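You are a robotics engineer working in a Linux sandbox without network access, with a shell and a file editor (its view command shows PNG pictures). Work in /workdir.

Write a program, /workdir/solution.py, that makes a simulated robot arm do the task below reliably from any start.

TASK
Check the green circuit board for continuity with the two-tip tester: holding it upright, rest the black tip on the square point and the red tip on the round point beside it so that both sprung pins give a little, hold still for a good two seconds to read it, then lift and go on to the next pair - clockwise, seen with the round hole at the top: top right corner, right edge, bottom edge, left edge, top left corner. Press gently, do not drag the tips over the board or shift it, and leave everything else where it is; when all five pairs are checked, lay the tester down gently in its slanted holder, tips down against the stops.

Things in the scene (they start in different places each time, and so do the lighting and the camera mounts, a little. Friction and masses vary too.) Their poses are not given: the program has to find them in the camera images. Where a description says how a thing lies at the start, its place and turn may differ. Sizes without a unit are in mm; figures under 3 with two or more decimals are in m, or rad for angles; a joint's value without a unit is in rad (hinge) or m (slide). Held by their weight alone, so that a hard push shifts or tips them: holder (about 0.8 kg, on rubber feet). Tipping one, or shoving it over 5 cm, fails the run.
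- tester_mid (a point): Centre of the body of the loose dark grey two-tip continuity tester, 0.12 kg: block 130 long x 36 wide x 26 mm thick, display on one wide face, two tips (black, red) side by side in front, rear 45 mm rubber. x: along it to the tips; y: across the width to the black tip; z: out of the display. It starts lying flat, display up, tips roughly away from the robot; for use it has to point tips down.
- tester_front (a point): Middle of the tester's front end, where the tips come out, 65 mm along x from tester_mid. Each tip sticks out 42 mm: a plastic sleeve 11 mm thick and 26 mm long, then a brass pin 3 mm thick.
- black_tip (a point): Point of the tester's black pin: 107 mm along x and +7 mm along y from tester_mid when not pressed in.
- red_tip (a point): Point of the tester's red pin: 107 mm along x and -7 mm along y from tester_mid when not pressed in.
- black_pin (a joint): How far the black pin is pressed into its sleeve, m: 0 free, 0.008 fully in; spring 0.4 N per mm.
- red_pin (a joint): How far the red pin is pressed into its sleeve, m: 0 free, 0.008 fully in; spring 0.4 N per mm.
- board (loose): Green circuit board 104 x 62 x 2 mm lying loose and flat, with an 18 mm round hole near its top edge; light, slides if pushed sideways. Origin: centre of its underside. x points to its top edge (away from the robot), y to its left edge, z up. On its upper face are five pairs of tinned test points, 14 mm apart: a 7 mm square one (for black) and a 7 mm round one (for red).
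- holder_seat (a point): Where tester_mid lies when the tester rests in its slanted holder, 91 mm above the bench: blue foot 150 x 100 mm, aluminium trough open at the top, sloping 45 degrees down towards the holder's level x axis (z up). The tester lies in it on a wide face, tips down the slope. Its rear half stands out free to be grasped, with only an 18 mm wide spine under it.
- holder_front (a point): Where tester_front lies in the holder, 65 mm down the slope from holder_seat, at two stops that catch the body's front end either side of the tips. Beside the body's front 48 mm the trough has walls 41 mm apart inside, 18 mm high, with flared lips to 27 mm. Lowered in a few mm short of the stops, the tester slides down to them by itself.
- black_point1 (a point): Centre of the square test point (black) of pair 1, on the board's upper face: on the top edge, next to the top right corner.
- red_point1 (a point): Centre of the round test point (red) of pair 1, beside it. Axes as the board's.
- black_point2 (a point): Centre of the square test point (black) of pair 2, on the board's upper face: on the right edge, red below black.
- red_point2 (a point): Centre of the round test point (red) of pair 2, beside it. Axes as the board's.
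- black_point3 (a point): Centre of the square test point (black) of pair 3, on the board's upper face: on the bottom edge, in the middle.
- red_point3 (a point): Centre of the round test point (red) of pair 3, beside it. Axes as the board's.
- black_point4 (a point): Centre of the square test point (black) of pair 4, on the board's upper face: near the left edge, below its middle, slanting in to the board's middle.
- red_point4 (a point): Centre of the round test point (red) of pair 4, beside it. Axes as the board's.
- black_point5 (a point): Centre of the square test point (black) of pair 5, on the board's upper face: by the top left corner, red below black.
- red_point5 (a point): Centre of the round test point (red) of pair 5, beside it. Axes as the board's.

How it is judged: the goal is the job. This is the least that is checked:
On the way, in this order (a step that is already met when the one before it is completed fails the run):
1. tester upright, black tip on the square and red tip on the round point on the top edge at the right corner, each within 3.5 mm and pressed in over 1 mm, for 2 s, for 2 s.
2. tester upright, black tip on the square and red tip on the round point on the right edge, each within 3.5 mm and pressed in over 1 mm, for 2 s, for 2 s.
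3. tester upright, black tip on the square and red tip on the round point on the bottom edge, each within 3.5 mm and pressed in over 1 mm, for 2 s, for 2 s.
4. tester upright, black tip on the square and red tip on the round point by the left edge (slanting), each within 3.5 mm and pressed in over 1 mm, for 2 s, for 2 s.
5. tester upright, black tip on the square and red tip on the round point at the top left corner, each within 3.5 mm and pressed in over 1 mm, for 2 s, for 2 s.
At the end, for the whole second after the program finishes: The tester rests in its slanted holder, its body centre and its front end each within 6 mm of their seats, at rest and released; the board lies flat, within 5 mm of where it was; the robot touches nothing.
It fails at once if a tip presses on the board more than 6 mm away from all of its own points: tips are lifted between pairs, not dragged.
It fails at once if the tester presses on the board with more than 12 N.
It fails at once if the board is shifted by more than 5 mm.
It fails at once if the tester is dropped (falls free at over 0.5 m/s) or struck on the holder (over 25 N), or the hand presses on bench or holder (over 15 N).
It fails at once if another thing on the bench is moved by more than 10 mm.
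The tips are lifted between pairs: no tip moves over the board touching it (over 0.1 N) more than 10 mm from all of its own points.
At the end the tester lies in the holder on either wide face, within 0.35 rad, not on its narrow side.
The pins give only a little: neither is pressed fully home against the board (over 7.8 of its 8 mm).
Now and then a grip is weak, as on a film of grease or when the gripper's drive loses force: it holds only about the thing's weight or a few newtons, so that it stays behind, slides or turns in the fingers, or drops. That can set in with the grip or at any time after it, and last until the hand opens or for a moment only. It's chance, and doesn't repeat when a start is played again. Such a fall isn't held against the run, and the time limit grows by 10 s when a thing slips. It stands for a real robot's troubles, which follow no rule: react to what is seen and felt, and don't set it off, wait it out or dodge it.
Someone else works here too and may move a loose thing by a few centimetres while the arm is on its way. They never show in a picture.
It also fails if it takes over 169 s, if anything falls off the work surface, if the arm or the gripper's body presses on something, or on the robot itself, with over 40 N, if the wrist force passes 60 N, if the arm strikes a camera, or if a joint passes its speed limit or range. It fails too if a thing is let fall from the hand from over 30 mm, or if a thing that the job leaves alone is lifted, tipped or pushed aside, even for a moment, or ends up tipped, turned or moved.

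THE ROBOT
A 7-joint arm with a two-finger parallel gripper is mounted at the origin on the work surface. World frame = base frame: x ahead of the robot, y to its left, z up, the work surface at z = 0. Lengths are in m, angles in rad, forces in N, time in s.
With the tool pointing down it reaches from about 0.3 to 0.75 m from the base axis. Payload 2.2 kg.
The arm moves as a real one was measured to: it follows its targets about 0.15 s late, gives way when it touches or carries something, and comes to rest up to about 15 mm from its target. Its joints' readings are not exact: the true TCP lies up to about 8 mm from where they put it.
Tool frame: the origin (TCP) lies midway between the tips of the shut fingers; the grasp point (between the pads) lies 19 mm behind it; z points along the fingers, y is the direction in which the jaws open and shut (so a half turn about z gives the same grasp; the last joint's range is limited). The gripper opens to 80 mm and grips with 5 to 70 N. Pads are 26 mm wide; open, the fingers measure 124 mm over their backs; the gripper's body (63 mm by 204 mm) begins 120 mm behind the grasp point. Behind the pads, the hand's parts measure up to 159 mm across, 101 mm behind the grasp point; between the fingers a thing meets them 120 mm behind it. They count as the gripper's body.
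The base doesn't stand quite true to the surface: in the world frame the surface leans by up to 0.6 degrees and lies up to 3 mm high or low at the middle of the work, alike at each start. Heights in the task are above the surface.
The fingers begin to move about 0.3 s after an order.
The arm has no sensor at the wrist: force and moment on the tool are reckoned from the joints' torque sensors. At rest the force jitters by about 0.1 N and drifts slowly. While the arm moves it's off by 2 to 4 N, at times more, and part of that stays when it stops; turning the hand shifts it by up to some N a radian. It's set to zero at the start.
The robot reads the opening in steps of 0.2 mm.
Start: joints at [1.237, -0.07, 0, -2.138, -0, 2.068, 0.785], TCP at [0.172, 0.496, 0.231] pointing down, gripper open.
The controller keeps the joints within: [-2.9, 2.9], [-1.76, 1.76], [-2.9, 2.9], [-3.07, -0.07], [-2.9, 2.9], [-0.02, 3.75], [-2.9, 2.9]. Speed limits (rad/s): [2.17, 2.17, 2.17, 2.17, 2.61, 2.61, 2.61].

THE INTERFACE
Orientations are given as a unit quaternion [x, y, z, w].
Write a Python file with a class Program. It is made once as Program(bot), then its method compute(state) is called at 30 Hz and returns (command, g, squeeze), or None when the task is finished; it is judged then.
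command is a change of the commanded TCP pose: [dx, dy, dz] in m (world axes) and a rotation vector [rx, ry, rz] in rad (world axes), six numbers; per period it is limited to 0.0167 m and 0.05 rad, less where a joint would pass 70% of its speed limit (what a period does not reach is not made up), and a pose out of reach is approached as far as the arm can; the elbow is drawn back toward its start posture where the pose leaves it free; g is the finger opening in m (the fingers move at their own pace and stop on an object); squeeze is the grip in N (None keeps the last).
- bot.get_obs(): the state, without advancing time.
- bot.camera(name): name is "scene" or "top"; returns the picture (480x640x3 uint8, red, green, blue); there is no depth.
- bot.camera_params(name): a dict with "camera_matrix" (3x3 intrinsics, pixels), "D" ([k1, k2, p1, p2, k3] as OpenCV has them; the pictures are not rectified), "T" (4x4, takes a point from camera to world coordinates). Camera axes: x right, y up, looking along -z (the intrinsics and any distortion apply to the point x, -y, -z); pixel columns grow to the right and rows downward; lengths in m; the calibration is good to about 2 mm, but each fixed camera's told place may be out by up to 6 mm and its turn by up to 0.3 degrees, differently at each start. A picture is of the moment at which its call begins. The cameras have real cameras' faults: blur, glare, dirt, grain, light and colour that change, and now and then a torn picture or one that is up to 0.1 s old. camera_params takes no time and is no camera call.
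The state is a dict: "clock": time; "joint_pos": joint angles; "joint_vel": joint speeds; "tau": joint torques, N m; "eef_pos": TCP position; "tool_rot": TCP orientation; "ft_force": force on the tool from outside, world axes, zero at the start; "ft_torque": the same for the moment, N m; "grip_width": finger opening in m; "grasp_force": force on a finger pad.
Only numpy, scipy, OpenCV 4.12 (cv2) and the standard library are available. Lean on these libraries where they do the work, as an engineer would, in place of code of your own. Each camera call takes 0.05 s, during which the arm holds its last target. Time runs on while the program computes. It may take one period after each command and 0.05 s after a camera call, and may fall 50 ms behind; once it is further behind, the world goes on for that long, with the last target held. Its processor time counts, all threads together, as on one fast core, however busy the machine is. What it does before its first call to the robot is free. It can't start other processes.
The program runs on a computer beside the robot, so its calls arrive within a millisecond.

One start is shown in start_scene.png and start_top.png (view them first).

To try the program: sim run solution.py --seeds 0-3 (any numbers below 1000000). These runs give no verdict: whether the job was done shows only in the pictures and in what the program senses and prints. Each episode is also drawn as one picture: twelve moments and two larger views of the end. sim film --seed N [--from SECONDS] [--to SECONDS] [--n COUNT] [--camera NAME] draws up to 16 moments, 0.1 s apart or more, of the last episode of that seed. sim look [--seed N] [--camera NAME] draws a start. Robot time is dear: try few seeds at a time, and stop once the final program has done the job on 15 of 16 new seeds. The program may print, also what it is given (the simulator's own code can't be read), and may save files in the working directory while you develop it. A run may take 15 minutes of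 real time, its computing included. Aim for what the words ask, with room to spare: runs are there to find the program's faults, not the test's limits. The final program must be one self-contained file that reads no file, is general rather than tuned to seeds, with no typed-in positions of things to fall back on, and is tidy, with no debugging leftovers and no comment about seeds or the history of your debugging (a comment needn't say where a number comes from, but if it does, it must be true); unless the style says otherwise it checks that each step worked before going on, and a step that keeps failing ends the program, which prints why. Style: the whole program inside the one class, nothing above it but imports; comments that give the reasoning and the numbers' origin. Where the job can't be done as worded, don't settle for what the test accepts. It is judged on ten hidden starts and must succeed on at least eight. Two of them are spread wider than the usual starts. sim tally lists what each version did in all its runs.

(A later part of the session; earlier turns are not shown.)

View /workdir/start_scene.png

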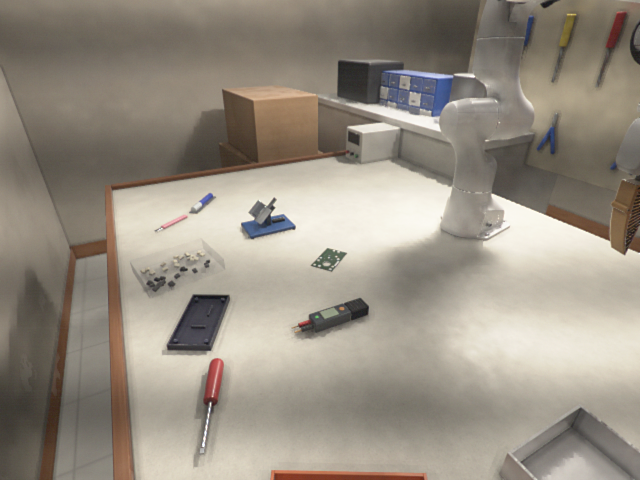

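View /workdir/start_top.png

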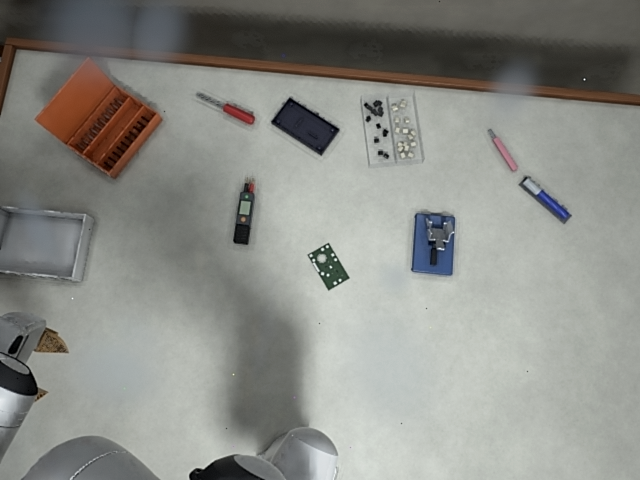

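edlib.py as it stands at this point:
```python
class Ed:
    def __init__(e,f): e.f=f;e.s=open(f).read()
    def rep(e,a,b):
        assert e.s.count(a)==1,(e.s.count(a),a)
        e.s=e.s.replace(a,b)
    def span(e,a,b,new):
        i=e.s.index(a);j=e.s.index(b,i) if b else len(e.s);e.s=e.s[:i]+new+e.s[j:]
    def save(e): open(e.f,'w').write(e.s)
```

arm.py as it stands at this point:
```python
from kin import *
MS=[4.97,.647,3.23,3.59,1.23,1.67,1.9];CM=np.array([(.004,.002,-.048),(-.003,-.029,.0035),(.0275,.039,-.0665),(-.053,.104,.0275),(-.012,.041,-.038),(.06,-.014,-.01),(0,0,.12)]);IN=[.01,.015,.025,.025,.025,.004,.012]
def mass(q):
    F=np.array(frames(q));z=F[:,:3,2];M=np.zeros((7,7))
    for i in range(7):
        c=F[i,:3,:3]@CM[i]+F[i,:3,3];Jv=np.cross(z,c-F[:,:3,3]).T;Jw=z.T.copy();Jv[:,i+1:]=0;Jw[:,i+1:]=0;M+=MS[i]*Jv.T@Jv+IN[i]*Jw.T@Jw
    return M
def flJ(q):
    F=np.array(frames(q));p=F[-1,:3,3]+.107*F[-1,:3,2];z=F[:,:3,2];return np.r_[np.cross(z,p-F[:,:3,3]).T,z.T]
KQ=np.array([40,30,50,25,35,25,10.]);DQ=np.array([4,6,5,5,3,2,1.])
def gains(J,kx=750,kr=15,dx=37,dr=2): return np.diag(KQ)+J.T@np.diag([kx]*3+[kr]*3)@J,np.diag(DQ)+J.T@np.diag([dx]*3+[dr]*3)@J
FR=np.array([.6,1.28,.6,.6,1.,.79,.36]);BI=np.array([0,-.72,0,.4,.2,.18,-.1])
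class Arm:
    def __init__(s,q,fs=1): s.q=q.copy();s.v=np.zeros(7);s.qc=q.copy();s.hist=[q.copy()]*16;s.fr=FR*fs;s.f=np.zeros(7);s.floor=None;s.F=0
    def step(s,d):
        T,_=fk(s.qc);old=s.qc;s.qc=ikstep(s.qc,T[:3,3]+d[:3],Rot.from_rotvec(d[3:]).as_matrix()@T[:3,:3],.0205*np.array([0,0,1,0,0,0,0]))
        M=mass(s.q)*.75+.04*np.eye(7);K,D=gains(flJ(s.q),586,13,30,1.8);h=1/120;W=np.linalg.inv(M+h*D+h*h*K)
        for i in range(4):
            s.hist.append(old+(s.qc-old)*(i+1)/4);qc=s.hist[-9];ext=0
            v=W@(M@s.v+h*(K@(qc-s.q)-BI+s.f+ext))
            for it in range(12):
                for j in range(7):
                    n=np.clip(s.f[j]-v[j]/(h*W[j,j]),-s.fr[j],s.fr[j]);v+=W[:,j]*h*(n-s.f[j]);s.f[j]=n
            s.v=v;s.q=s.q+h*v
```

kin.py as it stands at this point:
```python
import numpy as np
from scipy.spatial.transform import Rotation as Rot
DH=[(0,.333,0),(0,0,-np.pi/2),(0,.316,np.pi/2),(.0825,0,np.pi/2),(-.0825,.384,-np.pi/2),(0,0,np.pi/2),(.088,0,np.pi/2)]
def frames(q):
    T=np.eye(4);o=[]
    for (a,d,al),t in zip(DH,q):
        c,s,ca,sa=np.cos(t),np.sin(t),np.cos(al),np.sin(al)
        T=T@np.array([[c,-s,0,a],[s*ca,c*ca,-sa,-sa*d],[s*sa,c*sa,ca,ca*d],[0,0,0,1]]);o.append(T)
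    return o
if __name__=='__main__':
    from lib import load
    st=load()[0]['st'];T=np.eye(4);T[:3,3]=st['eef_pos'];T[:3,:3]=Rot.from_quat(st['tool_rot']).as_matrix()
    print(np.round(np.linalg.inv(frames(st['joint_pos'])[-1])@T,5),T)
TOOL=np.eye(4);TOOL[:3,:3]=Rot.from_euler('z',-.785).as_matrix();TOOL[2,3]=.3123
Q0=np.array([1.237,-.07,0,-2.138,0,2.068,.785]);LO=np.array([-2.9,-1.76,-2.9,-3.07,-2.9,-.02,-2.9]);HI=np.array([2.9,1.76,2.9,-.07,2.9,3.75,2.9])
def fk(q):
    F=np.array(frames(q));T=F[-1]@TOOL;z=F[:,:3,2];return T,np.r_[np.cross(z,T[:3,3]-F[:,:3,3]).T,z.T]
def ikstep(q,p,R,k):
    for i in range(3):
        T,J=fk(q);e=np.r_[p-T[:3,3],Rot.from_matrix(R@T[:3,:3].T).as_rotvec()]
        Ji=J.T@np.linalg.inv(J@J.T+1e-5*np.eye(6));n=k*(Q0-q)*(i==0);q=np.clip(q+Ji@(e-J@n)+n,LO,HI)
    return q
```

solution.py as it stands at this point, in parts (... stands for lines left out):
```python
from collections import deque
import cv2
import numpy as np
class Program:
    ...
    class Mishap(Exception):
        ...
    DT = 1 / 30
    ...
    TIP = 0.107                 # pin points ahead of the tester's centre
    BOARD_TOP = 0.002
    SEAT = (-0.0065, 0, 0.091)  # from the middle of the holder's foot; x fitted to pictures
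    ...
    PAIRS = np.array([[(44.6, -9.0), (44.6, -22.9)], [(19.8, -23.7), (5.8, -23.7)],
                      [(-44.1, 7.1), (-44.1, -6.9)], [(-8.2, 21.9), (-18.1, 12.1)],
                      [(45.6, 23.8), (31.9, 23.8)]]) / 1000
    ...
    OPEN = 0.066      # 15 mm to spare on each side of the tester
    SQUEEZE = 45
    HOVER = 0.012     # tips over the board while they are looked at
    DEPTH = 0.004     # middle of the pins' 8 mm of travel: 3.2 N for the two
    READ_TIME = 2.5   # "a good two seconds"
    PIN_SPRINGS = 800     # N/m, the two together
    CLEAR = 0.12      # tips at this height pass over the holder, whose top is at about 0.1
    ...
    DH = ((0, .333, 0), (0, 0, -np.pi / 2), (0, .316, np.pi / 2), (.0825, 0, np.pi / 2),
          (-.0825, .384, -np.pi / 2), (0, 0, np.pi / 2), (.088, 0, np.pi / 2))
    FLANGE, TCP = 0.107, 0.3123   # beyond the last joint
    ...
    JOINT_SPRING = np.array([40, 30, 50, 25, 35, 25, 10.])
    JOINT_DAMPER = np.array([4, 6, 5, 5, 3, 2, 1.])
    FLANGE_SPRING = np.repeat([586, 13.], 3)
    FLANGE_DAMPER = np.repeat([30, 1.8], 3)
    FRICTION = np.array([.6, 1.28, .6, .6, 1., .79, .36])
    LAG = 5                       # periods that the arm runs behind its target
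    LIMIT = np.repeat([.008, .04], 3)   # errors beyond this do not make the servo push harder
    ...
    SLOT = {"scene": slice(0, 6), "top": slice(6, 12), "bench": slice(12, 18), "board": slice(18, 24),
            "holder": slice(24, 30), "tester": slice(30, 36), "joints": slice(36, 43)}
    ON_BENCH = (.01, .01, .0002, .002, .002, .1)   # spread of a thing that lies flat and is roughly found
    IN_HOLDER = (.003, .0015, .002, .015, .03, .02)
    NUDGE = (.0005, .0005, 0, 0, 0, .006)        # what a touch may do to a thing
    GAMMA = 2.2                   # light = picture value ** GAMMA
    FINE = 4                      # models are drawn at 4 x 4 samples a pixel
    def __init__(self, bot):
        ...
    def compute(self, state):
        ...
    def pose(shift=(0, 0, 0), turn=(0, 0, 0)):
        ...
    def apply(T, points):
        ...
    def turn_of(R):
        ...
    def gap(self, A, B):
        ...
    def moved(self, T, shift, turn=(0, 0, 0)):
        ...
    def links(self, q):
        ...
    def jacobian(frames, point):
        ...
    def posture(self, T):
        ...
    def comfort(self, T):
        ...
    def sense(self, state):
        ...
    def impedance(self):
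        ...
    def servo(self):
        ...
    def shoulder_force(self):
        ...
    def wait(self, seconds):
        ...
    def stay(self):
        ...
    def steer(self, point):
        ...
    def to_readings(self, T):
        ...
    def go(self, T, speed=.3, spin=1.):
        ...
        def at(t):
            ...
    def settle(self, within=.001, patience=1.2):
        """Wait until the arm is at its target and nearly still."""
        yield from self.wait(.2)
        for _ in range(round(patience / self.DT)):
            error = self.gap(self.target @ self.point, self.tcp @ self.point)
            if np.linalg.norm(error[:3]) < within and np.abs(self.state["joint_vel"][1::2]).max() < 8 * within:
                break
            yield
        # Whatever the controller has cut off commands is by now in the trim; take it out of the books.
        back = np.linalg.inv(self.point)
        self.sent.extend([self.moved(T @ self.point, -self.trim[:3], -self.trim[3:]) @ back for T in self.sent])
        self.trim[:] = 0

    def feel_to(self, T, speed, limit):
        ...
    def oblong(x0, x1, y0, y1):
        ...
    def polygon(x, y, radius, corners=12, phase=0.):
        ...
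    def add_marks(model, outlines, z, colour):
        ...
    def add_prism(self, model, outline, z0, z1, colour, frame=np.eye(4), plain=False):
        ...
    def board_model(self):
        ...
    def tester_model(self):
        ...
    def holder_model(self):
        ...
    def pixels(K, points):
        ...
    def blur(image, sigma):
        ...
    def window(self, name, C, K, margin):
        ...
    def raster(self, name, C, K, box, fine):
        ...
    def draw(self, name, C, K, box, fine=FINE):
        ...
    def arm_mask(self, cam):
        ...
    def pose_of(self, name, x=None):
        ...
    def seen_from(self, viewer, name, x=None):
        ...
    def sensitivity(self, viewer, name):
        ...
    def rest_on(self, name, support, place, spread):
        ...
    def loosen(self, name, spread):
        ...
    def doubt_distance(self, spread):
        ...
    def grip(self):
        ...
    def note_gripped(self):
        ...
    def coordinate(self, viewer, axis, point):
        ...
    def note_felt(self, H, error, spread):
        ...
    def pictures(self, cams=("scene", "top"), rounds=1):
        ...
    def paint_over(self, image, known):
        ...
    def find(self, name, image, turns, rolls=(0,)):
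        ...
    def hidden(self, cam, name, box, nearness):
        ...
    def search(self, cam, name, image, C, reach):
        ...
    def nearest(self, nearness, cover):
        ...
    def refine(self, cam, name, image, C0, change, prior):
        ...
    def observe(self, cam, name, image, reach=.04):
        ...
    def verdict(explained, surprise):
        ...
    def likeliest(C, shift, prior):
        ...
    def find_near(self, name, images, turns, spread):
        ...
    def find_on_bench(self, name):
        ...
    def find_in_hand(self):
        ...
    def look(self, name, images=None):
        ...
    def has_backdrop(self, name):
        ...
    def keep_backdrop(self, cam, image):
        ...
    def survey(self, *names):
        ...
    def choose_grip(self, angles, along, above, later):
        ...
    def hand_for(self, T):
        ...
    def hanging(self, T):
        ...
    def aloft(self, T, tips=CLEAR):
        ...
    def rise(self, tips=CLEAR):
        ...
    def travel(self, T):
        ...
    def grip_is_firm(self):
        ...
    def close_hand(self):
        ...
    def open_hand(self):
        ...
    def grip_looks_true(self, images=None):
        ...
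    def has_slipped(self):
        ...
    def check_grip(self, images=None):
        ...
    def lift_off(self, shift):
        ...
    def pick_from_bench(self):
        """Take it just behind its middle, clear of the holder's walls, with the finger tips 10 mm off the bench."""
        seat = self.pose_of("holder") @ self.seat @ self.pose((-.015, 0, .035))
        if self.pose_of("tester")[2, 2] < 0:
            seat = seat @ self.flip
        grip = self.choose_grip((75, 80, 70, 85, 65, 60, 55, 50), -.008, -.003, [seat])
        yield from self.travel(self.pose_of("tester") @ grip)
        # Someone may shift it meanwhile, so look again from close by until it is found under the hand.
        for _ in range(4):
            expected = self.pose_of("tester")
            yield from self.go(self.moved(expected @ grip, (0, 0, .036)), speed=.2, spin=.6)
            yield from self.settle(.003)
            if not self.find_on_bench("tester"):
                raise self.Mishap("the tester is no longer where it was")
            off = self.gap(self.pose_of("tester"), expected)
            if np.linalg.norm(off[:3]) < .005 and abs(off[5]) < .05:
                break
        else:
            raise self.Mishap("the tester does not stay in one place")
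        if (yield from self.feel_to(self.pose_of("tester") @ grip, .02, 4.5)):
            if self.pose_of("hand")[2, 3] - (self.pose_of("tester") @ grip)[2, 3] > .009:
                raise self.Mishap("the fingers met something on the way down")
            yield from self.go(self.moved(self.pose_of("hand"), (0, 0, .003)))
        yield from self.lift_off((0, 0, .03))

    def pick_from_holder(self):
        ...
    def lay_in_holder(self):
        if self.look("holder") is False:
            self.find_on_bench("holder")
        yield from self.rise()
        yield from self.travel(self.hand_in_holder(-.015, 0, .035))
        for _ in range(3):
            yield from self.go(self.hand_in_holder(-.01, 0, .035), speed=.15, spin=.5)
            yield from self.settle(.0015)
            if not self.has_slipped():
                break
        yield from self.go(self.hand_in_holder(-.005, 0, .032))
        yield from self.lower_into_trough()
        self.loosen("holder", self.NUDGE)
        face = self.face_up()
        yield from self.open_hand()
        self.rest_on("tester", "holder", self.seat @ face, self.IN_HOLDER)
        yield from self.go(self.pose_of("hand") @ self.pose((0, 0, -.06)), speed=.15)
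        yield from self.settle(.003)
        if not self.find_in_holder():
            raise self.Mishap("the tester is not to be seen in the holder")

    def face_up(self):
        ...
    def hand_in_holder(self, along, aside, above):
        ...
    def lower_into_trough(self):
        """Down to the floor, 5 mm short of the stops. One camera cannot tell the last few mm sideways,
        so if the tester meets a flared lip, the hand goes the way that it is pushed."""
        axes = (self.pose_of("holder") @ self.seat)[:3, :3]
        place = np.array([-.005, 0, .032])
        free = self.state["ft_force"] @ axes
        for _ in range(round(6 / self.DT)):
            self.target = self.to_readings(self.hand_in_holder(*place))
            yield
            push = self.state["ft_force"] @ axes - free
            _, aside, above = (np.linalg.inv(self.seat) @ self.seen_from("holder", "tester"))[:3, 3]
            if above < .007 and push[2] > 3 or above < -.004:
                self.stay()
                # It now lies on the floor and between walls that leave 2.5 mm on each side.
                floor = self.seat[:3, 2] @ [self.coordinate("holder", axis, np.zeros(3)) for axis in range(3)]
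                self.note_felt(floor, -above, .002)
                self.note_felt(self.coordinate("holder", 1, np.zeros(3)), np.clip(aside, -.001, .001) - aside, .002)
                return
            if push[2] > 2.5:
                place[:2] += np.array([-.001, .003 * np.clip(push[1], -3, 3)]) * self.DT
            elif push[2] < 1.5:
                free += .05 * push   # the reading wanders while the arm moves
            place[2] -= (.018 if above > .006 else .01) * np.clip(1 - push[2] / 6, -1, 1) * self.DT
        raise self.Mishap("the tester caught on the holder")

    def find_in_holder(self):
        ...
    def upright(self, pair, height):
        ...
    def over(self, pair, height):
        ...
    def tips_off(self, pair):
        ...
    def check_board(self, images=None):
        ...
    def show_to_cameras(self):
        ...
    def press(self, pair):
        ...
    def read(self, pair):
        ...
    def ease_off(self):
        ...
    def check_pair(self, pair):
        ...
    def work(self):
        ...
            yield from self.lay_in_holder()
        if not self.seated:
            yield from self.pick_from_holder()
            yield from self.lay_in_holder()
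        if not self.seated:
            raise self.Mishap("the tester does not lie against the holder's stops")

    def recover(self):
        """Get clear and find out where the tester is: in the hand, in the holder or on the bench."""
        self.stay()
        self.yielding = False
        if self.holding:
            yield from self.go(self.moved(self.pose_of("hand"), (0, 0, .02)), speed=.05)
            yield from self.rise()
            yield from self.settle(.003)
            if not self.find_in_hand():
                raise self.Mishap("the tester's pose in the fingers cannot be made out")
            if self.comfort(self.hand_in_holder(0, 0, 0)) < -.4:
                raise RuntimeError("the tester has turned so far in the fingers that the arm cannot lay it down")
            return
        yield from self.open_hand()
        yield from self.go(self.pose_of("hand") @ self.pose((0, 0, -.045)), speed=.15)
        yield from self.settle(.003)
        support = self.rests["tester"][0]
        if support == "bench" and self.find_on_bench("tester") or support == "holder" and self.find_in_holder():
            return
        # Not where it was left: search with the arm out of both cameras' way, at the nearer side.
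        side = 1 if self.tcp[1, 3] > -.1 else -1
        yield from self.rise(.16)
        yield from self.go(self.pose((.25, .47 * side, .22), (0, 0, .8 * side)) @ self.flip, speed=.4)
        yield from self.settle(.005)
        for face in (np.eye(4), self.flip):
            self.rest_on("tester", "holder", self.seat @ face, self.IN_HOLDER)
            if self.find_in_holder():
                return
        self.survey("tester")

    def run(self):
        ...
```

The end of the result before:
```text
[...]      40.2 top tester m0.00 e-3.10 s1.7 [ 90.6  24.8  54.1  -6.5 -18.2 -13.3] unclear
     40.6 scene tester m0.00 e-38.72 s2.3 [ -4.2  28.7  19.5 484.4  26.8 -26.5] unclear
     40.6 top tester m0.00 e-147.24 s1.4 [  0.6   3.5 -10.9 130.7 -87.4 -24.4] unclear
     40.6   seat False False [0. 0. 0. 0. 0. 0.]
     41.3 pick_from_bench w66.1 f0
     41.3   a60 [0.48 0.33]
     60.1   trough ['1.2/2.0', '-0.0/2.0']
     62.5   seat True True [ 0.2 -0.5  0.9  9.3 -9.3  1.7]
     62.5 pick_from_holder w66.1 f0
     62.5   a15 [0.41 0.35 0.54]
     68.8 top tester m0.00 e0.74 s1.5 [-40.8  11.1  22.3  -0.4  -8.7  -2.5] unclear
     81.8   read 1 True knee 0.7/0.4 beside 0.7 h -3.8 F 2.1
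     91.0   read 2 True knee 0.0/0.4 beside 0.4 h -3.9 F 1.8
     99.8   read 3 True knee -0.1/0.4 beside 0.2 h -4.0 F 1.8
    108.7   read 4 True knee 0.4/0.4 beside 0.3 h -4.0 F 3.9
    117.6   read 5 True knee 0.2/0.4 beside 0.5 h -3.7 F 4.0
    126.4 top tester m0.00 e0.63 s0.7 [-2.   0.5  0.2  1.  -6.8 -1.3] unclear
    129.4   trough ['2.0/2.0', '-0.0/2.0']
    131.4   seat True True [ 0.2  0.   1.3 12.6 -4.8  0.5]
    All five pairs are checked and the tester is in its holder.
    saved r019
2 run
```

```bash
cd /workdir; cat > ed.py <<'E'
from edlib import *
e=Ed('solution.py')
e.rep("if above < .007 and push[2] > 3 or above < -.004:","# The walls are 18 mm high, so whatever it meets well below that is the floor.\n            if above < .011 and push[2] > 3 or above < -.007:")
e.rep("(.018 if above > .006 else .01)","(.018 if above > .008 else .012)")
e.rep('''self.go(self.pose_of("hand") @ self.pose((0, 0, -.06)), speed=.15)''','''self.go(self.moved(self.pose_of("hand"), (0, 0, .06)), speed=.15)''')
e.rep('''self.go(self.pose_of("hand") @ self.pose((0, 0, -.045)), speed=.15)''','''self.go(self.moved(self.pose_of("hand"), (0, 0, .045)), speed=.15)''')
e.rep('''                break
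            yield
        # Whatever''','''                break
            yield
        if np.linalg.norm(error[:3]) > .015 or np.linalg.norm(error[3:]) > .15:
            raise self.Mishap("the arm did not get where it was sent")
        # Whatever''')
e.rep("(75, 80, 70, 85, 65, 60, 55, 50)","(75, 78, 72, 81, 69, 84, 66, 63, 60, 55, 50)")
e.save()
e=Ed('arm.py')
e.rep("        M=mass(s.q)","        dq=s.qc-old;s.qc=old+dq/max(1,np.abs(dq/(np.array([2.17]*4+[2.61]*3)*.7/30)).max())\n        M=mass(s.q)");e.save()
e=Ed('kin.py');e.rep("1e-5*np.eye(6)","1e-4*np.eye(6)");e.save()
e=Ed('harness.py');e.rep("        def recover","        def find_on_bench(s,n):t[0]+=.6;return True\n        def recover");e.save()
E
python3 ed.py; export OMP_NUM_THREADS=1 OPENBLAS_NUM_THREADS=1; python3 harness.py 32 192 > h.txt; grep -c ok h.txt; grep -v " ok" h.txt; awk '$0 ~ /ok/' h.txt | grep -E "\[ ?-0\.[0-9]+ +-?0?\.?[0-9]*\] a|q6 3\.[1-9]" | cut -c1-220; cut -c5-7 h.txt | sort -n | tail -3
```

```text
157
35 t 36 q3 0.6 q4 -2.86..-0.10 q5 2.1 q6 3.07 q7 -1.5..1.0 v 1.8 e 0.0 0.0 [0.55 0.11 0.58] [ 0.44 -0.17 -0.07] [0.6  0.35 0.39] a63 [-0.15 -0.02] a25 [0.32 0.26 0.47] At 36 s: the arm did not get where it was sent. Stopped after 0 of 5 pairs: x 
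75 t 34 q3 0.3 q4 -2.29..-0.09 q5 0.4 q6 3.29 q7 0.1..0.9 v 1.2 e 0.0 0.0 [0.49 0.05 0.24] [0.59 0.34 0.68] [ 0.61 -0.36 -0.64] a60 [-0.02  0.03] a25 [0.33 0.41 0.61] At 34 s: the arm did not get where it was sent. Stopped after 0 of 5 pairs: x 
107 t 33 q3 0.5 q4 -2.61..-0.09 q5 1.0 q6 3.15 q7 -0.3..1.0 v 1.6 e 0.0 0.0 [0.56 0.01 0.31] [ 0.51 -0.19 -0.14] [0.62 0.23 0.29] a69 [-0.01  0.03] a25 [0.26 0.27 0.5 ] At 33 s: the arm did not get where it was sent. Stopped after 0 of 5 pairs: x 
63 t102 q3 1.0 q4 -2.91..-1.08 q5 0.9 q6 3.49 q7 -0.9..2.2 v 1.5 e 0.6 1.0 [ 0.66 -0.06  0.01] [ 0.46 -0.21 -0.21] [0.47 0.28 0.49] a84 [0.28 0.21] a10 [-0.37  0.19  0.36] ok 
74 t100 q3 0.6 q4 -2.57..-0.85 q5 0.9 q6 3.28 q7 -0.9..2.0 v 1.4 e 0.4 1.5 [0.56 0.05 0.22] [ 0.52 -0.29 -0.79] [0.57 0.38 0.24] a63 [0.05 0.13] a20 [0.25 0.3  0.51] ok 
76 t 97 q3 0.4 q4 -2.74..-0.80 q5 1.6 q6 3.15 q7 -0.9..2.7 v 1.8 e 0.5 0.6 [0.66 0.05 0.29] [0.43 0.24 0.1 ] [ 0.61 -0.24 -0.25] a66 [0.08 0.14] a15 [-0.    0.06  0.34] ok 
80 t 93 q3 0.7 q4 -2.59..-1.00 q5 1.0 q6 3.39 q7 -1.0..1.7 v 1.6 e 0.5 2.0 [ 0.46 -0.09  0.12] [0.53 0.22 0.22] [ 0.57 -0.34 -0.47] a63 [-0.03  0.18] a30 [0.42 0.4  0.6 ] ok 
90 t 97 q3 0.3 q4 -2.57..-0.78 q5 1.0 q6 3.18 q7 -1.0..2.2 v 1.3 e 0.5 0.6 [ 0.6   0.01 -0.11] [0.55 0.2  0.32] [ 0.59 -0.28 -0.65] a69 [-0.07  0.11] a20 [0.14 0.23 0.5 ] ok 
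95 t100 q3 0.5 q4 -2.56..-0.70 q5 1.1 q6 3.11 q7 -0.9..2.6 v 1.4 e 0.6 0.8 [ 0.64 -0.05 -0.16] [ 0.49 -0.27 -0.54] [ 0.57  0.35 -0.17] a72 [-0.01  0.07] a10 [0.35 0.25 0.4 ] ok 
100 t 97 q3 0.3 q4 -2.58..-0.75 q5 1.0 q6 3.23 q7 -1.0..2.4 v 1.3 e 0.5 2.2 [ 0.58 -0.04 -0.59] [0.6  0.3  0.46] [ 0.6  -0.33 -0.43] a63 [-0.13  0.08] a25 [0.29 0.27 0.59] ok 
118 t100 q3 0.5 q4 -2.57..-0.99 q5 1.4 q6 3.16 q7 -1.2..2.5 v 1.8 e 0.5 0.5 [ 0.65 -0.04 -0.37] [ 0.52 -0.18  0.28] [0.6  0.28 0.36] a63 [0.2  0.17] a15 [-0.02  0.17  0.43] ok 
128 t 93 q3 0.5 q4 -2.71..-0.96 q5 1.0 q6 3.37 q7 -1.0..2.1 v 1.7 e 0.5 1.7 [ 0.55 -0.   -0.12] [0.43 0.3  0.67] [ 0.59 -0.3  -0.18] a66 [-0.26  0.16] a25 [0.3  0.27 0.56] ok 
132 t 96 q3 0.7 q4 -2.56..-0.96 q5 1.7 q6 3.13 q7 -1.0..2.9 v 1.8 e 0.9 1.9 [0.62 0.06 0.5 ] [0.57 0.3  0.06] [ 0.61 -0.38 -0.32] a55 [-0.02  0.16] a20 [0.24 0.13 0.37] ok 
133 t 97 q3 0.3 q4 -2.57..-0.75 q5 1.0 q6 3.18 q7 -1.0..2.0 v 1.3 e 0.5 1.8 [ 0.56 -0.02  0.1 ] [0.53 0.22 0.52] [ 0.59 -0.31  0.05] a69 [-0.04  0.09] a20 [0.34 0.31 0.52] ok 
143 t 93 q3 0.9 q4 -2.99..-1.13 q5 0.9 q6 3.51 q7 -0.9..2.1 v 1.5 e 0.5 0.7 [0.66 0.01 0.2 ] [ 0.55  0.36 -0.18] [ 0.43 -0.29 -0.51] a75 [0.43 0.4 ] a10 [-0.39  0.21  0.37] ok 
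150 t 94 q3 1.1 q4 -2.92..-1.02 q5 1.5 q6 3.26 q7 -1.0..2.5 v 1.4 e 0.6 1.2 [ 0.65  0.07 -0.22] [0.54 0.33 0.52] [ 0.43 -0.26 -0.29] a81 [0.38 0.37] a15 [0.01 0.16 0.43] ok 
157 t103 q3 0.5 q4 -2.56..-0.66 q5 1.3 q6 3.14 q7 -0.9..2.6 v 1.3 e 0.6 0.7 [ 0.63 -0.01 -0.4 ] [ 0.48 -0.37 -0.75] [0.56 0.36 0.11] a69 [-0.02  0.06] a10 [0.24 0.31 0.45] ok 
169 t 98 q3 0.3 q4 -2.75..-0.78 q5 1.0 q6 3.29 q7 -1.0..1.9 v 1.5 e 0.5 2.1 [0.61 0.   0.27] [0.46 0.21 0.45] [ 0.56 -0.33 -0.53] a69 [-0.2  0.1] a20 [0.08 0.17 0.41] ok 
172 t 96 q3 0.5 q4 -2.65..-0.95 q5 0.9 q6 3.10 q7 -0.9..2.4 v 1.4 e 0.5 0.5 [ 0.64  0.03 -0.25] [ 0.51 -0.25 -0.13] [0.53 0.23 0.33] a78 [0.22 0.21] a20 [0.02 0.02 0.44] ok 
180 t 98 q3 0.6 q4 -2.63..-0.53 q5 1.1 q6 3.14 q7 -0.9..2.5 v 1.7 e 0.5 1.2 [ 0.59  0.02 -0.38] [ 0.45 -0.29 -0.32] [ 0.61  0.36 -0.42] a69 [0.   0.03] a15 [0.5  0.34 0.54] ok 
100
100
102
```

```bash
cd /workdir && wc -l solution.py && sed -n 1,420p solution.py
```

```bash
cd /workdir && sed -n 420,800p solution.py
```

```bash
cd /workdir && sed -n 800,1200p solution.py
```

```text
1205 solution.py
from collections import deque

import cv2
import numpy as np


class Program:
    """Checks the board's five pairs of test points and lays the tester in its holder.

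    Plan. The tester can only be taken off the bench from above, and with that grip the arm cannot
    stand it upright over the board. So it is laid in the holder first and taken again lengthwise.

    Seeing. Cameras and joint readings are each several mm out, more than a test point allows. Models of
    the three things are drawn into the pictures and fitted to a fraction of a pixel, and one Kalman
    filter holds the things' poses together with the errors of cameras, bench and joints. What counts in
    the end is tips against board in the same picture, and the height at which the pins are felt to touch.

    Moving. The arm is soft and its joints stick, so a servo on the joint readings makes up for both.
    The job is one generator; each yield is one control period. Poses are 4x4 matrices.
    """

    class Mishap(Exception):
        """A step went wrong in a way that a fresh look and another try may mend."""

    DT = 1 / 30

    # ---- The things (task description unless noted), m ----
    TIP = 0.107                 # pin points ahead of the tester's centre
    BOARD_TOP = 0.002
    SEAT = (-0.0065, 0, 0.091)  # from the middle of the holder's foot; x fitted to pictures
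    # (black, red) in the board's frame, in the order of checking; fitted to pictures of the board.
    PAIRS = np.array([[(44.6, -9.0), (44.6, -22.9)], [(19.8, -23.7), (5.8, -23.7)],
                      [(-44.1, 7.1), (-44.1, -6.9)], [(-8.2, 21.9), (-18.1, 12.1)],
                      [(45.6, 23.8), (31.9, 23.8)]]) / 1000

    # ---- The job ----
    OPEN = 0.066      # 15 mm to spare on each side of the tester
    SQUEEZE = 45
    HOVER = 0.012     # tips over the board while they are looked at
    DEPTH = 0.004     # middle of the pins' 8 mm of travel: 3.2 N for the two
    READ_TIME = 2.5   # "a good two seconds"
    PIN_SPRINGS = 800     # N/m, the two together
    CLEAR = 0.12      # tips at this height pass over the holder, whose top is at about 0.1

    # ---- The arm ----
    # Franka's modified Denavit-Hartenberg rows (a, d, alpha); they reproduce the TCP readings.
    DH = ((0, .333, 0), (0, 0, -np.pi / 2), (0, .316, np.pi / 2), (.0825, 0, np.pi / 2),
          (-.0825, .384, -np.pi / 2), (0, 0, np.pi / 2), (.088, 0, np.pi / 2))
    FLANGE, TCP = 0.107, 0.3123   # beyond the last joint
    # A spring and damper on each joint and another on the flange, plus dry friction (N m):
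    # this model matches recorded moves of the arm to about 0.1 N m.
    JOINT_SPRING = np.array([40, 30, 50, 25, 35, 25, 10.])
    JOINT_DAMPER = np.array([4, 6, 5, 5, 3, 2, 1.])
    FLANGE_SPRING = np.repeat([586, 13.], 3)
    FLANGE_DAMPER = np.repeat([30, 1.8], 3)
    FRICTION = np.array([.6, 1.28, .6, .6, 1., .79, .36])
    LAG = 5                       # periods that the arm runs behind its target
    LIMIT = np.repeat([.008, .04], 3)   # errors beyond this do not make the servo push harder

    # ---- The filter: six numbers (shift, turn) for each pose, seven for the joints' zero errors ----
    SLOT = {"scene": slice(0, 6), "top": slice(6, 12), "bench": slice(12, 18), "board": slice(18, 24),
            "holder": slice(24, 30), "tester": slice(30, 36), "joints": slice(36, 43)}
    ON_BENCH = (.01, .01, .0002, .002, .002, .1)   # spread of a thing that lies flat and is roughly found
    IN_HOLDER = (.003, .0015, .002, .015, .03, .02)
    NUDGE = (.0005, .0005, 0, 0, 0, .006)        # what a touch may do to a thing
    GAMMA = 2.2                   # light = picture value ** GAMMA
    FINE = 4                      # models are drawn at 4 x 4 samples a pixel

    def __init__(self, bot):
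        cv2.setNumThreads(1)
        self.bot = bot
        self.models = {"board": self.board_model(), "holder": self.holder_model(), "tester": self.tester_model()}
        self.seat = self.pose(self.SEAT, (0, np.pi / 4, 0))
        self.to_tips = self.pose((self.TIP, 0, 0))
        self.flip = self.pose(turn=(np.pi, 0, 0))   # the tester on its other wide face

        self.lens, self.mount = {}, {}
        for cam in ("scene", "top"):
            params = bot.camera_params(cam)
            self.lens[cam] = np.array(params["camera_matrix"], float)
            self.mount[cam] = np.array(params["T"]) @ np.diag([1, -1, -1, 1.])   # to OpenCV's axes
        self.backdrop = {}

        # Spreads are about half the bounds that the description gives.
        camera, bench = [.0035] * 3 + [.003] * 3, [0, 0, .002, .005, .005, 0]
        self.x = np.zeros(43)
        self.P = np.diag(np.square(camera + camera + bench + [0] * 18 + [.004] * 7))
        self.rests = {}           # thing: (what it rests on, its pose there)
        self.checked = 0
        self.seated = False       # the tester was seen lying properly in the holder
        self.holding = False

        self.sense(bot.get_obs())
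        self.point = np.eye(4)    # the frame that is steered, from the TCP
        self.target = self.tcp.copy()
        self.path = deque([self.tcp] * (self.LAG + 1), self.LAG + 1)
        self.sent = deque([self.tcp] * 4, 4)
        self.trim = np.zeros(6)
        self.slack = np.zeros(7)
        self.yielding = False
        self.opening = self.OPEN
        self.job = self.run()

    def compute(self, state):
        self.sense(state)
        try:
            if self.holding and state["grip_width"] < .022:
                self.holding = False
                self.job.throw(self.Mishap("the tester slipped out of the fingers"))
            else:
                next(self.job)
        except StopIteration:
            return None
        except (RuntimeError, self.Mishap) as why:
            print(f"Stopped after {self.checked} of 5 pairs: {why}")
            return None
        return self.servo(), self.opening, self.SQUEEZE

    # ------------------------------------------------------------------ geometry

    @staticmethod
    def pose(shift=(0, 0, 0), turn=(0, 0, 0)):
        T = np.eye(4)
        T[:3, :3] = cv2.Rodrigues(np.array(turn, float))[0]
        T[:3, 3] = shift
        return T

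    @staticmethod
    def apply(T, points):
        return points @ T[:3, :3].T + T[:3, 3]

    @staticmethod
    def turn_of(R):
        # Rodrigues rounds very small turns to zero, which would spoil numerical derivatives.
        small = (R[[2, 0, 1], [1, 2, 0]] - R[[1, 2, 0], [2, 0, 1]]) / 2
        return small if np.trace(R) > 3 - 1e-4 else cv2.Rodrigues(R)[0].ravel()

    def gap(self, A, B):
        """Shift and turn from B to A, in world axes."""
        return np.r_[A[:3, 3] - B[:3, 3], self.turn_of(A[:3, :3] @ B[:3, :3].T)]

    def moved(self, T, shift, turn=(0, 0, 0)):
        """T shifted and turned about its own origin, in world axes."""
        out = self.pose(T[:3, 3] + shift, turn)
        out[:3, :3] = out[:3, :3] @ T[:3, :3]
        return out

    def links(self, q):
        """Frames of the seven joints and, last, of the TCP."""
        T, frames = np.eye(4), []
        for (a, d, alpha), angle in zip(self.DH, q):
            c, s, ca, sa = np.cos(angle), np.sin(angle), np.cos(alpha), np.sin(alpha)
            T = T @ [[c, -s, 0, a], [s * ca, c * ca, -sa, -sa * d], [s * sa, c * sa, ca, ca * d], [0, 0, 0, 1]]
            frames.append(T)
        return np.array(frames + [T @ self.pose((0, 0, self.TCP), (0, 0, -.785))])

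    @staticmethod
    def jacobian(frames, point):
        axes = frames[:7, :3, 2]
        return np.vstack([np.cross(axes, point - frames[:7, :3, 3]).T, axes.T])

    def posture(self, T):
        """Joint angles for a TCP pose with the elbow upright, where the controller draws it; None if out of reach."""
        bearing = np.arctan2(T[1, 3], T[0, 3])
        q = np.array([bearing, .1, 0, -2.1, 0, 2.2, .785 + bearing - np.arctan2(T[1, 0], T[0, 0])])
        for _ in range(25):
            frames = self.links(q)
            error = self.gap(T, frames[7])
            if np.abs(error).max() < 1e-3:
                return np.r_[q[:6], (q[6] + np.pi) % (2 * np.pi) - np.pi]
            J = self.jacobian(frames, frames[7, :3, 3]) * [1, 1, 0, 1, 1, 1, 1]
            step = J.T @ np.linalg.solve(J @ J.T + 1e-4 * np.eye(6), error)
            q = q + step / max(1, np.abs(step).max() / .4)
        return None

    def comfort(self, T):
        """Room (rad) left before the elbow is stretched, the wrist comes straight and spins, or the last joint stops."""
        q = self.posture(T)
        if q is None:
            return -1
        return min(3.1 - q[5], (1.8 - abs(q[4])) / 2, (-.6 - q[3]) / 2.5, 2 * (2.87 - abs(q[6])))

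    # ------------------------------------------------------------------ moving

    def sense(self, state):
        self.state = state
        self.q = np.array(state["joint_pos"])
        self.frames = self.links(self.q)
        self.tcp = self.frames[7]

    def impedance(self):
        """Stiffness and damping that the joints feel."""
        J = self.jacobian(self.frames, self.apply(self.frames[6], np.array([0, 0, self.FLANGE])))
        return (np.diag(self.JOINT_SPRING) + J.T * self.FLANGE_SPRING @ J,
                np.diag(self.JOINT_DAMPER) + J.T * self.FLANGE_DAMPER @ J)

    def servo(self):
        """The command that keeps the steered frame on its path: PID plus a lead that overcomes friction."""
        self.path.append(self.target)
        due, next_due, previous, newest = (self.path[i] @ self.point for i in (0, 1, -2, -1))
        here = self.tcp @ self.point
        J = self.jacobian(self.frames, here[:3, 3])
        to_joints = J.T @ np.linalg.inv(J @ J.T + 1e-4 * np.eye(6))
        error, step, speed = self.gap(due, here), self.gap(newest, previous), self.gap(next_due, due) / self.DT
        # Feedback fades out in fast moves, where the error is mostly lag, and is off against hard things.
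        pace = max(np.linalg.norm(speed[:3]) / .05, np.linalg.norm(speed[3:]) / .2)
        gain = 0 if self.yielding else np.clip(2 - pace, 0, 1)
        error = gain * np.clip(error, -self.LIMIT, self.LIMIT)

        # slack: which way each joint is leaning on its friction, -1 to 1.
        # The joints also drift as the controller draws joint 3 back, by about 2 % a period.
        drift = (np.eye(7) - to_joints @ J)[2] * -.02 * self.q[2]
        self.slack = np.clip(self.slack + (to_joints @ step + drift) / .001 + to_joints @ error * 70, -1, 1)
        self.trim += error * np.repeat([4, 2], 3) * self.DT
        lead = (self.trim + .6 * error + .04 * gain * (speed - J @ self.state["joint_vel"])
                + J @ np.linalg.solve(self.impedance()[0], .85 * self.FRICTION * self.slack))
        command = self.gap(self.moved(newest, lead[:3], lead[3:]) @ np.linalg.inv(self.point), self.sent[-1])
        command /= max(1, np.linalg.norm(command[:3]) / .016, np.linalg.norm(command[3:]) / .048)
        self.sent.append(self.moved(self.sent[-1], command[:3], command[3:]))
        return command

    def shoulder_force(self):
        """Upward force on the hand plus a constant, from how far the shoulder joint gives way.

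        While the shoulder keeps turning one way its friction is constant, and this is several times
        steadier than the arm's own force reading."""
        stiffness, damping = self.impedance()
        J = self.jacobian(self.frames, self.tcp[:3, 3])
        behind = np.linalg.lstsq(J, self.gap(self.sent[-3], self.tcp), rcond=None)[0]
        torque = stiffness @ behind - damping @ self.state["joint_vel"]
        # 1.25: against the pins' known springs the plain value reads a fifth low.
        return -1.25 * torque[1] / self.jacobian(self.frames, (self.tcp @ self.point)[:3, 3])[2, 1]

    def wait(self, seconds):
        for _ in range(round(seconds / self.DT)):
            yield

    def stay(self):
        """Stop pushing on: the target becomes where the arm is."""
        self.target = self.tcp.copy()
        self.path.extend([self.target] * (self.LAG + 1))

    def steer(self, point):
        """Steer another frame of the hand; the trim, being a twist, is restated for it."""
        self.trim[:3] += np.cross(self.trim[3:], self.tcp[:3, :3] @ (point - self.point)[:3, 3])
        self.point = point

    def to_readings(self, T):
        """What the TCP readings will say when the TCP truly is at T (near where it is now)."""
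        return self.tcp @ np.linalg.inv(self.pose_of("hand")) @ T

    def go(self, T, speed=.3, spin=1.):
        """A smooth move of the TCP to the true pose T; speed and spin are peak values."""
        start, end = self.target @ self.point, self.to_readings(T) @ self.point
        back = np.linalg.inv(self.point)
        # Split the turn into a swing of the tool's axis and a roll about it, so that the last joint
        # goes the way round that its range allows.
        axis, goal = self.target[:3, 2], T[:3, 2]
        swing = np.cross(axis, goal)
        swing *= np.arccos(np.clip(axis @ goal, -1, 1)) / (np.linalg.norm(swing) + 1e-12)
        swung = self.moved(start, np.zeros(3), swing)
        roll = self.gap(end, swung)[3:] @ goal
        q = self.posture(T) if abs(roll) > 1 else None
        if q is not None:
            needed = q[6] - self.q[6] - (q[0] - self.q[0] - self.q[2]) + (q[4] - self.q[4])
            roll += 2 * np.pi * np.round((needed - roll) / (2 * np.pi))
        rest = self.gap(end, self.moved(swung, np.zeros(3), goal * roll))[3:]
        # Long moves go round the base in an arc; a straight line would cramp the arm.
        shift = end[:3, 3] - start[:3, 3]
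        first, last = complex(*start[:2, 3]), complex(*end[:2, 3])
        straight = abs(last - first) < .15

        def at(t):
            k = (1 - np.cos(np.pi * min(t, 1))) / 2
            place = (first + (last - first) * k) if straight else first * (last / first) ** k
            shifted = (place.real - first.real, place.imag - first.imag, shift[2] * k)
            rolled = self.moved(self.moved(start, shifted, axis * roll * k), np.zeros(3), swing * k)
            return self.moved(rolled, np.zeros(3), rest * k) @ back

        length, angle = np.linalg.norm(shift), np.hypot(np.linalg.norm(swing), roll)
        duration = max(np.pi / 2 * max(length / speed, angle / spin), 3.2 * np.sqrt(length), 1.3 * np.sqrt(angle), .2)
        t = 0
        while t < 1:
            # Slow down where a joint would pass 1.2 rad/s, well short of where the controller cuts commands.
            J = self.jacobian(self.frames, self.tcp[:3, 3])
            rates = np.linalg.lstsq(J, self.gap(at(t + self.DT / duration), self.target), rcond=None)[0] / self.DT
            t += self.DT / duration / np.clip(np.abs(rates).max() / 1.2, 1, 5)
            self.target = at(t)
            yield

    def settle(self, within=.001, patience=1.2):
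        """Wait until the arm is at its target and nearly still."""
        yield from self.wait(.2)
        for _ in range(round(patience / self.DT)):
            error = self.gap(self.target @ self.point, self.tcp @ self.point)
            if np.linalg.norm(error[:3]) < within and np.abs(self.state["joint_vel"][1::2]).max() < 8 * within:
                break
            yield
        if np.linalg.norm(error[:3]) > .015 or np.linalg.norm(error[3:]) > .15:
            raise self.Mishap("the arm did not get where it was sent")
        # Whatever the controller has cut off commands is by now in the trim; take it out of the books.
        back = np.linalg.inv(self.point)
        self.sent.extend([self.moved(T @ self.point, -self.trim[:3], -self.trim[3:]) @ back for T in self.sent])
        self.trim[:] = 0

    def feel_to(self, T, speed, limit):
        """A slow straight move that stops if something pushes back by more than limit; True if it did."""
        start, end = self.target, self.to_readings(T)
        change = self.gap(end, start)
        length = np.linalg.norm(change[:3])
        forces = deque([self.state["ft_force"]] * 3, 20)
        steps = max(1, round(length / speed / self.DT))
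        for i in range(1, steps + self.LAG):
            self.target = self.moved(start, *np.split(change * min(i / steps, 1), 2))
            yield
            forces.append(self.state["ft_force"])
            back = np.array(forces) @ -change[:3] / length
            if back[-2:].mean() - back[:-2][:8].mean() > limit:
                self.stay()
                return True
        return False

    # ------------------------------------------------------------------ models of the things
    # A model is a list of flat faces, each with the number of its colour; sizes are in mm. Colours are
    # rough, relative to the bench's: every fit finds them anew. Sizes that the description does not
    # give were fitted to pictures.

    @staticmethod
    def oblong(x0, x1, y0, y1):
        return np.array([[x0, y0], [x1, y0], [x1, y1], [x0, y1]], float)

    @staticmethod
    def polygon(x, y, radius, corners=12, phase=0.):
        angles = phase + np.arange(corners) * 2 * np.pi / corners
        return np.c_[x + radius * np.cos(angles), y + radius * np.sin(angles)]

    @staticmethod
    def add_marks(model, outlines, z, colour):
        model["faces"] += [(np.c_[o, np.full(len(o), z)] / 1000, len(model["colours"])) for o in outlines]
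        model["colours"].append(colour)

    def add_prism(self, model, outline, z0, z1, colour, frame=np.eye(4), plain=False):
        """Each face gets a shade of its own unless the prism is plain."""
        low, high = (self.apply(frame, np.c_[outline, np.full(len(outline), z)]) / 1000 for z in (z0, z1))
        faces = [high, low[::-1]] + [np.array([low[i - 1], low[i], high[i], high[i - 1]]) for i in range(len(low))]
        model["faces"] += [(face, len(model["colours"]) + (0 if plain else i)) for i, face in enumerate(faces)]
        model["colours"] += [colour] * (1 if plain else len(faces))

    def board_model(self):
        model, tin = {"faces": [], "colours": [], "middle": 0, "noise": (.0003, .008)}, (1.1, 1.1, 1.1)
        self.add_prism(model, self.oblong(-52, 52, -31, 31), 0, 2, (.25, .35, .25), plain=True)
        points = [self.polygon(-4.2, -4, 3.3)]   # a spot of solder
        for black, red in self.PAIRS * 1000:
            phase = np.arctan2(*(black - red)[::-1]) + np.pi / 4
            points += [self.polygon(*black, 4.95, 4, phase), self.polygon(*red, 3.6)]
        self.add_marks(model, points, 2.1, tin)
        self.add_marks(model, [self.oblong(.7, 26.6, 25.2, 29.1)], 2.1, tin)
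        self.add_marks(model, [self.polygon(25.8, 4.1, 11.3, 16)], 2.1, (1, 1, 1))   # the hole and its rim
        return model

    def tester_model(self):
        model, black = {"faces": [], "colours": [], "middle": .05, "noise": (.0004, .01)}, (.13, .13, .13)
        lengthwise = self.pose(turn=np.full(3, 2 * np.pi / 3 / np.sqrt(3)))   # outline in y, z; drawn out along x
        for (w, h, c), start, end, colour in (((17.4, 12.7, 1.2), -19.7, 63.8, (.3, .3, .32)), ((18, 12.9, 1.9), -63.8, -19.7, black)):
            section = np.array([(w, c - h), (w, h - c), (w - c, h), (c - w, h)])   # with edges rounded by c
            self.add_prism(model, np.vstack([section, -section]), start, end, colour, lengthwise)
        self.add_marks(model, [self.oblong(6.6, 40.4, -12, 12)], 13.2, (.75, .85, .7))   # display
        self.add_marks(model, [self.polygon(-6.7, 0, 5.6)], 13.7, (.95, .6, .35))        # button
        self.add_marks(model, [self.polygon(52.3, 0, 3.9)], 13.7, (.4, .8, .45))         # lamp
        for y, colour in ((7, black), (-7, (.75, .22, .22))):
            self.add_prism(model, self.polygon(y, 0, 5.3, 10), 63.8, 90.5, colour, lengthwise, plain=True)
            self.add_prism(model, self.polygon(y, 0, 1.4, 6), 90.5, 107, (.75, .62, .4), lengthwise, plain=True)
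        return model

    def holder_model(self):
        model, metal, dark = {"faces": [], "colours": [], "middle": 0, "noise": (.0008, .016)}, (.62, .62, .62), (.2, .2, .22)
        self.add_prism(model, self.oblong(-75, 75, -50, 50), 2, 13.5, (.27, .37, .62))
        self.add_prism(model, self.oblong(-6, 18, -17, 17), 13.5, 50, dark)
        self.add_prism(model, self.oblong(-55.5, -11, -8, 8), 13.5, 23, dark)
        slope = self.pose(np.array(self.SEAT) * 1000 + (0, 0, 1), (0, np.pi / 4, 0))
        self.add_prism(model, self.oblong(-19.5, 17, -9, 9), -17.5, -13, metal, slope)       # spine
        self.add_prism(model, self.oblong(17, 68, -20.5, 20.5), -17.5, -13, metal, slope)    # floor
        self.add_prism(model, self.oblong(2, 29, -15, 15), -26.5, -17.5, dark, slope)
        lengthwise = slope @ self.pose(turn=np.full(3, 2 * np.pi / 3 / np.sqrt(3)))
        wall, stop = self.oblong(20.5, 25, -17.5, 5), self.oblong(13.5, 20.5, -13, 5)
        lip = np.array([[20.5, 5], [25, 5], [31, 11], [26.5, 13]])
        for side in (1, -1):
            for outline, start in ((wall, 17), (lip, 17), (stop, 65)):
                self.add_prism(model, (outline * (side, 1))[::side], start, 68, metal, lengthwise)
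        return model

    # ------------------------------------------------------------------ drawing

    @staticmethod
    def pixels(K, points):
        return points[..., :2] / points[..., 2:] * K[[0, 1], [0, 1]] + K[:2, 2]

    @staticmethod
    def blur(image, sigma):
        return cv2.GaussianBlur(image, (0, 0), sigma, borderType=cv2.BORDER_REPLICATE)

    def window(self, name, C, K, margin):
        """Box (left, top, right, bottom) round a thing whose pose in the camera's frame is C."""
        corners = self.pixels(K, self.apply(C, np.vstack([face for face, _ in self.models[name]["faces"]])))
        box = np.r_[corners.min(0) - margin, corners.max(0) + margin]
        return np.clip(box, (0, 0, 8, 8), (632, 472, 640, 480)).astype(int)

    def raster(self, name, C, K, box, fine):
        """Colour number (-1: none) and inverse depth at each sample."""
        u = ((np.arange((box[2] - box[0]) * fine) + .5) / fine - .5 + box[0]).astype(np.float32)[None]
        v = ((np.arange((box[3] - box[1]) * fine) + .5) / fine - .5 + box[1]).astype(np.float32)[:, None]
        labels, nearness = np.full((v.size, u.size), -1), np.zeros((v.size, u.size), np.float32)
        rays = np.linalg.inv(K)
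        for face, label in self.models[name]["faces"]:
            points = self.apply(C, face)
            a, b = points[1] - points[0], points[2] - points[1]
            normal = a[[1, 2, 0]] * b[[2, 0, 1]] - a[[2, 0, 1]] * b[[1, 2, 0]]
            if normal @ points[0] >= 0:
                continue
            corners = self.pixels(K, points)
```

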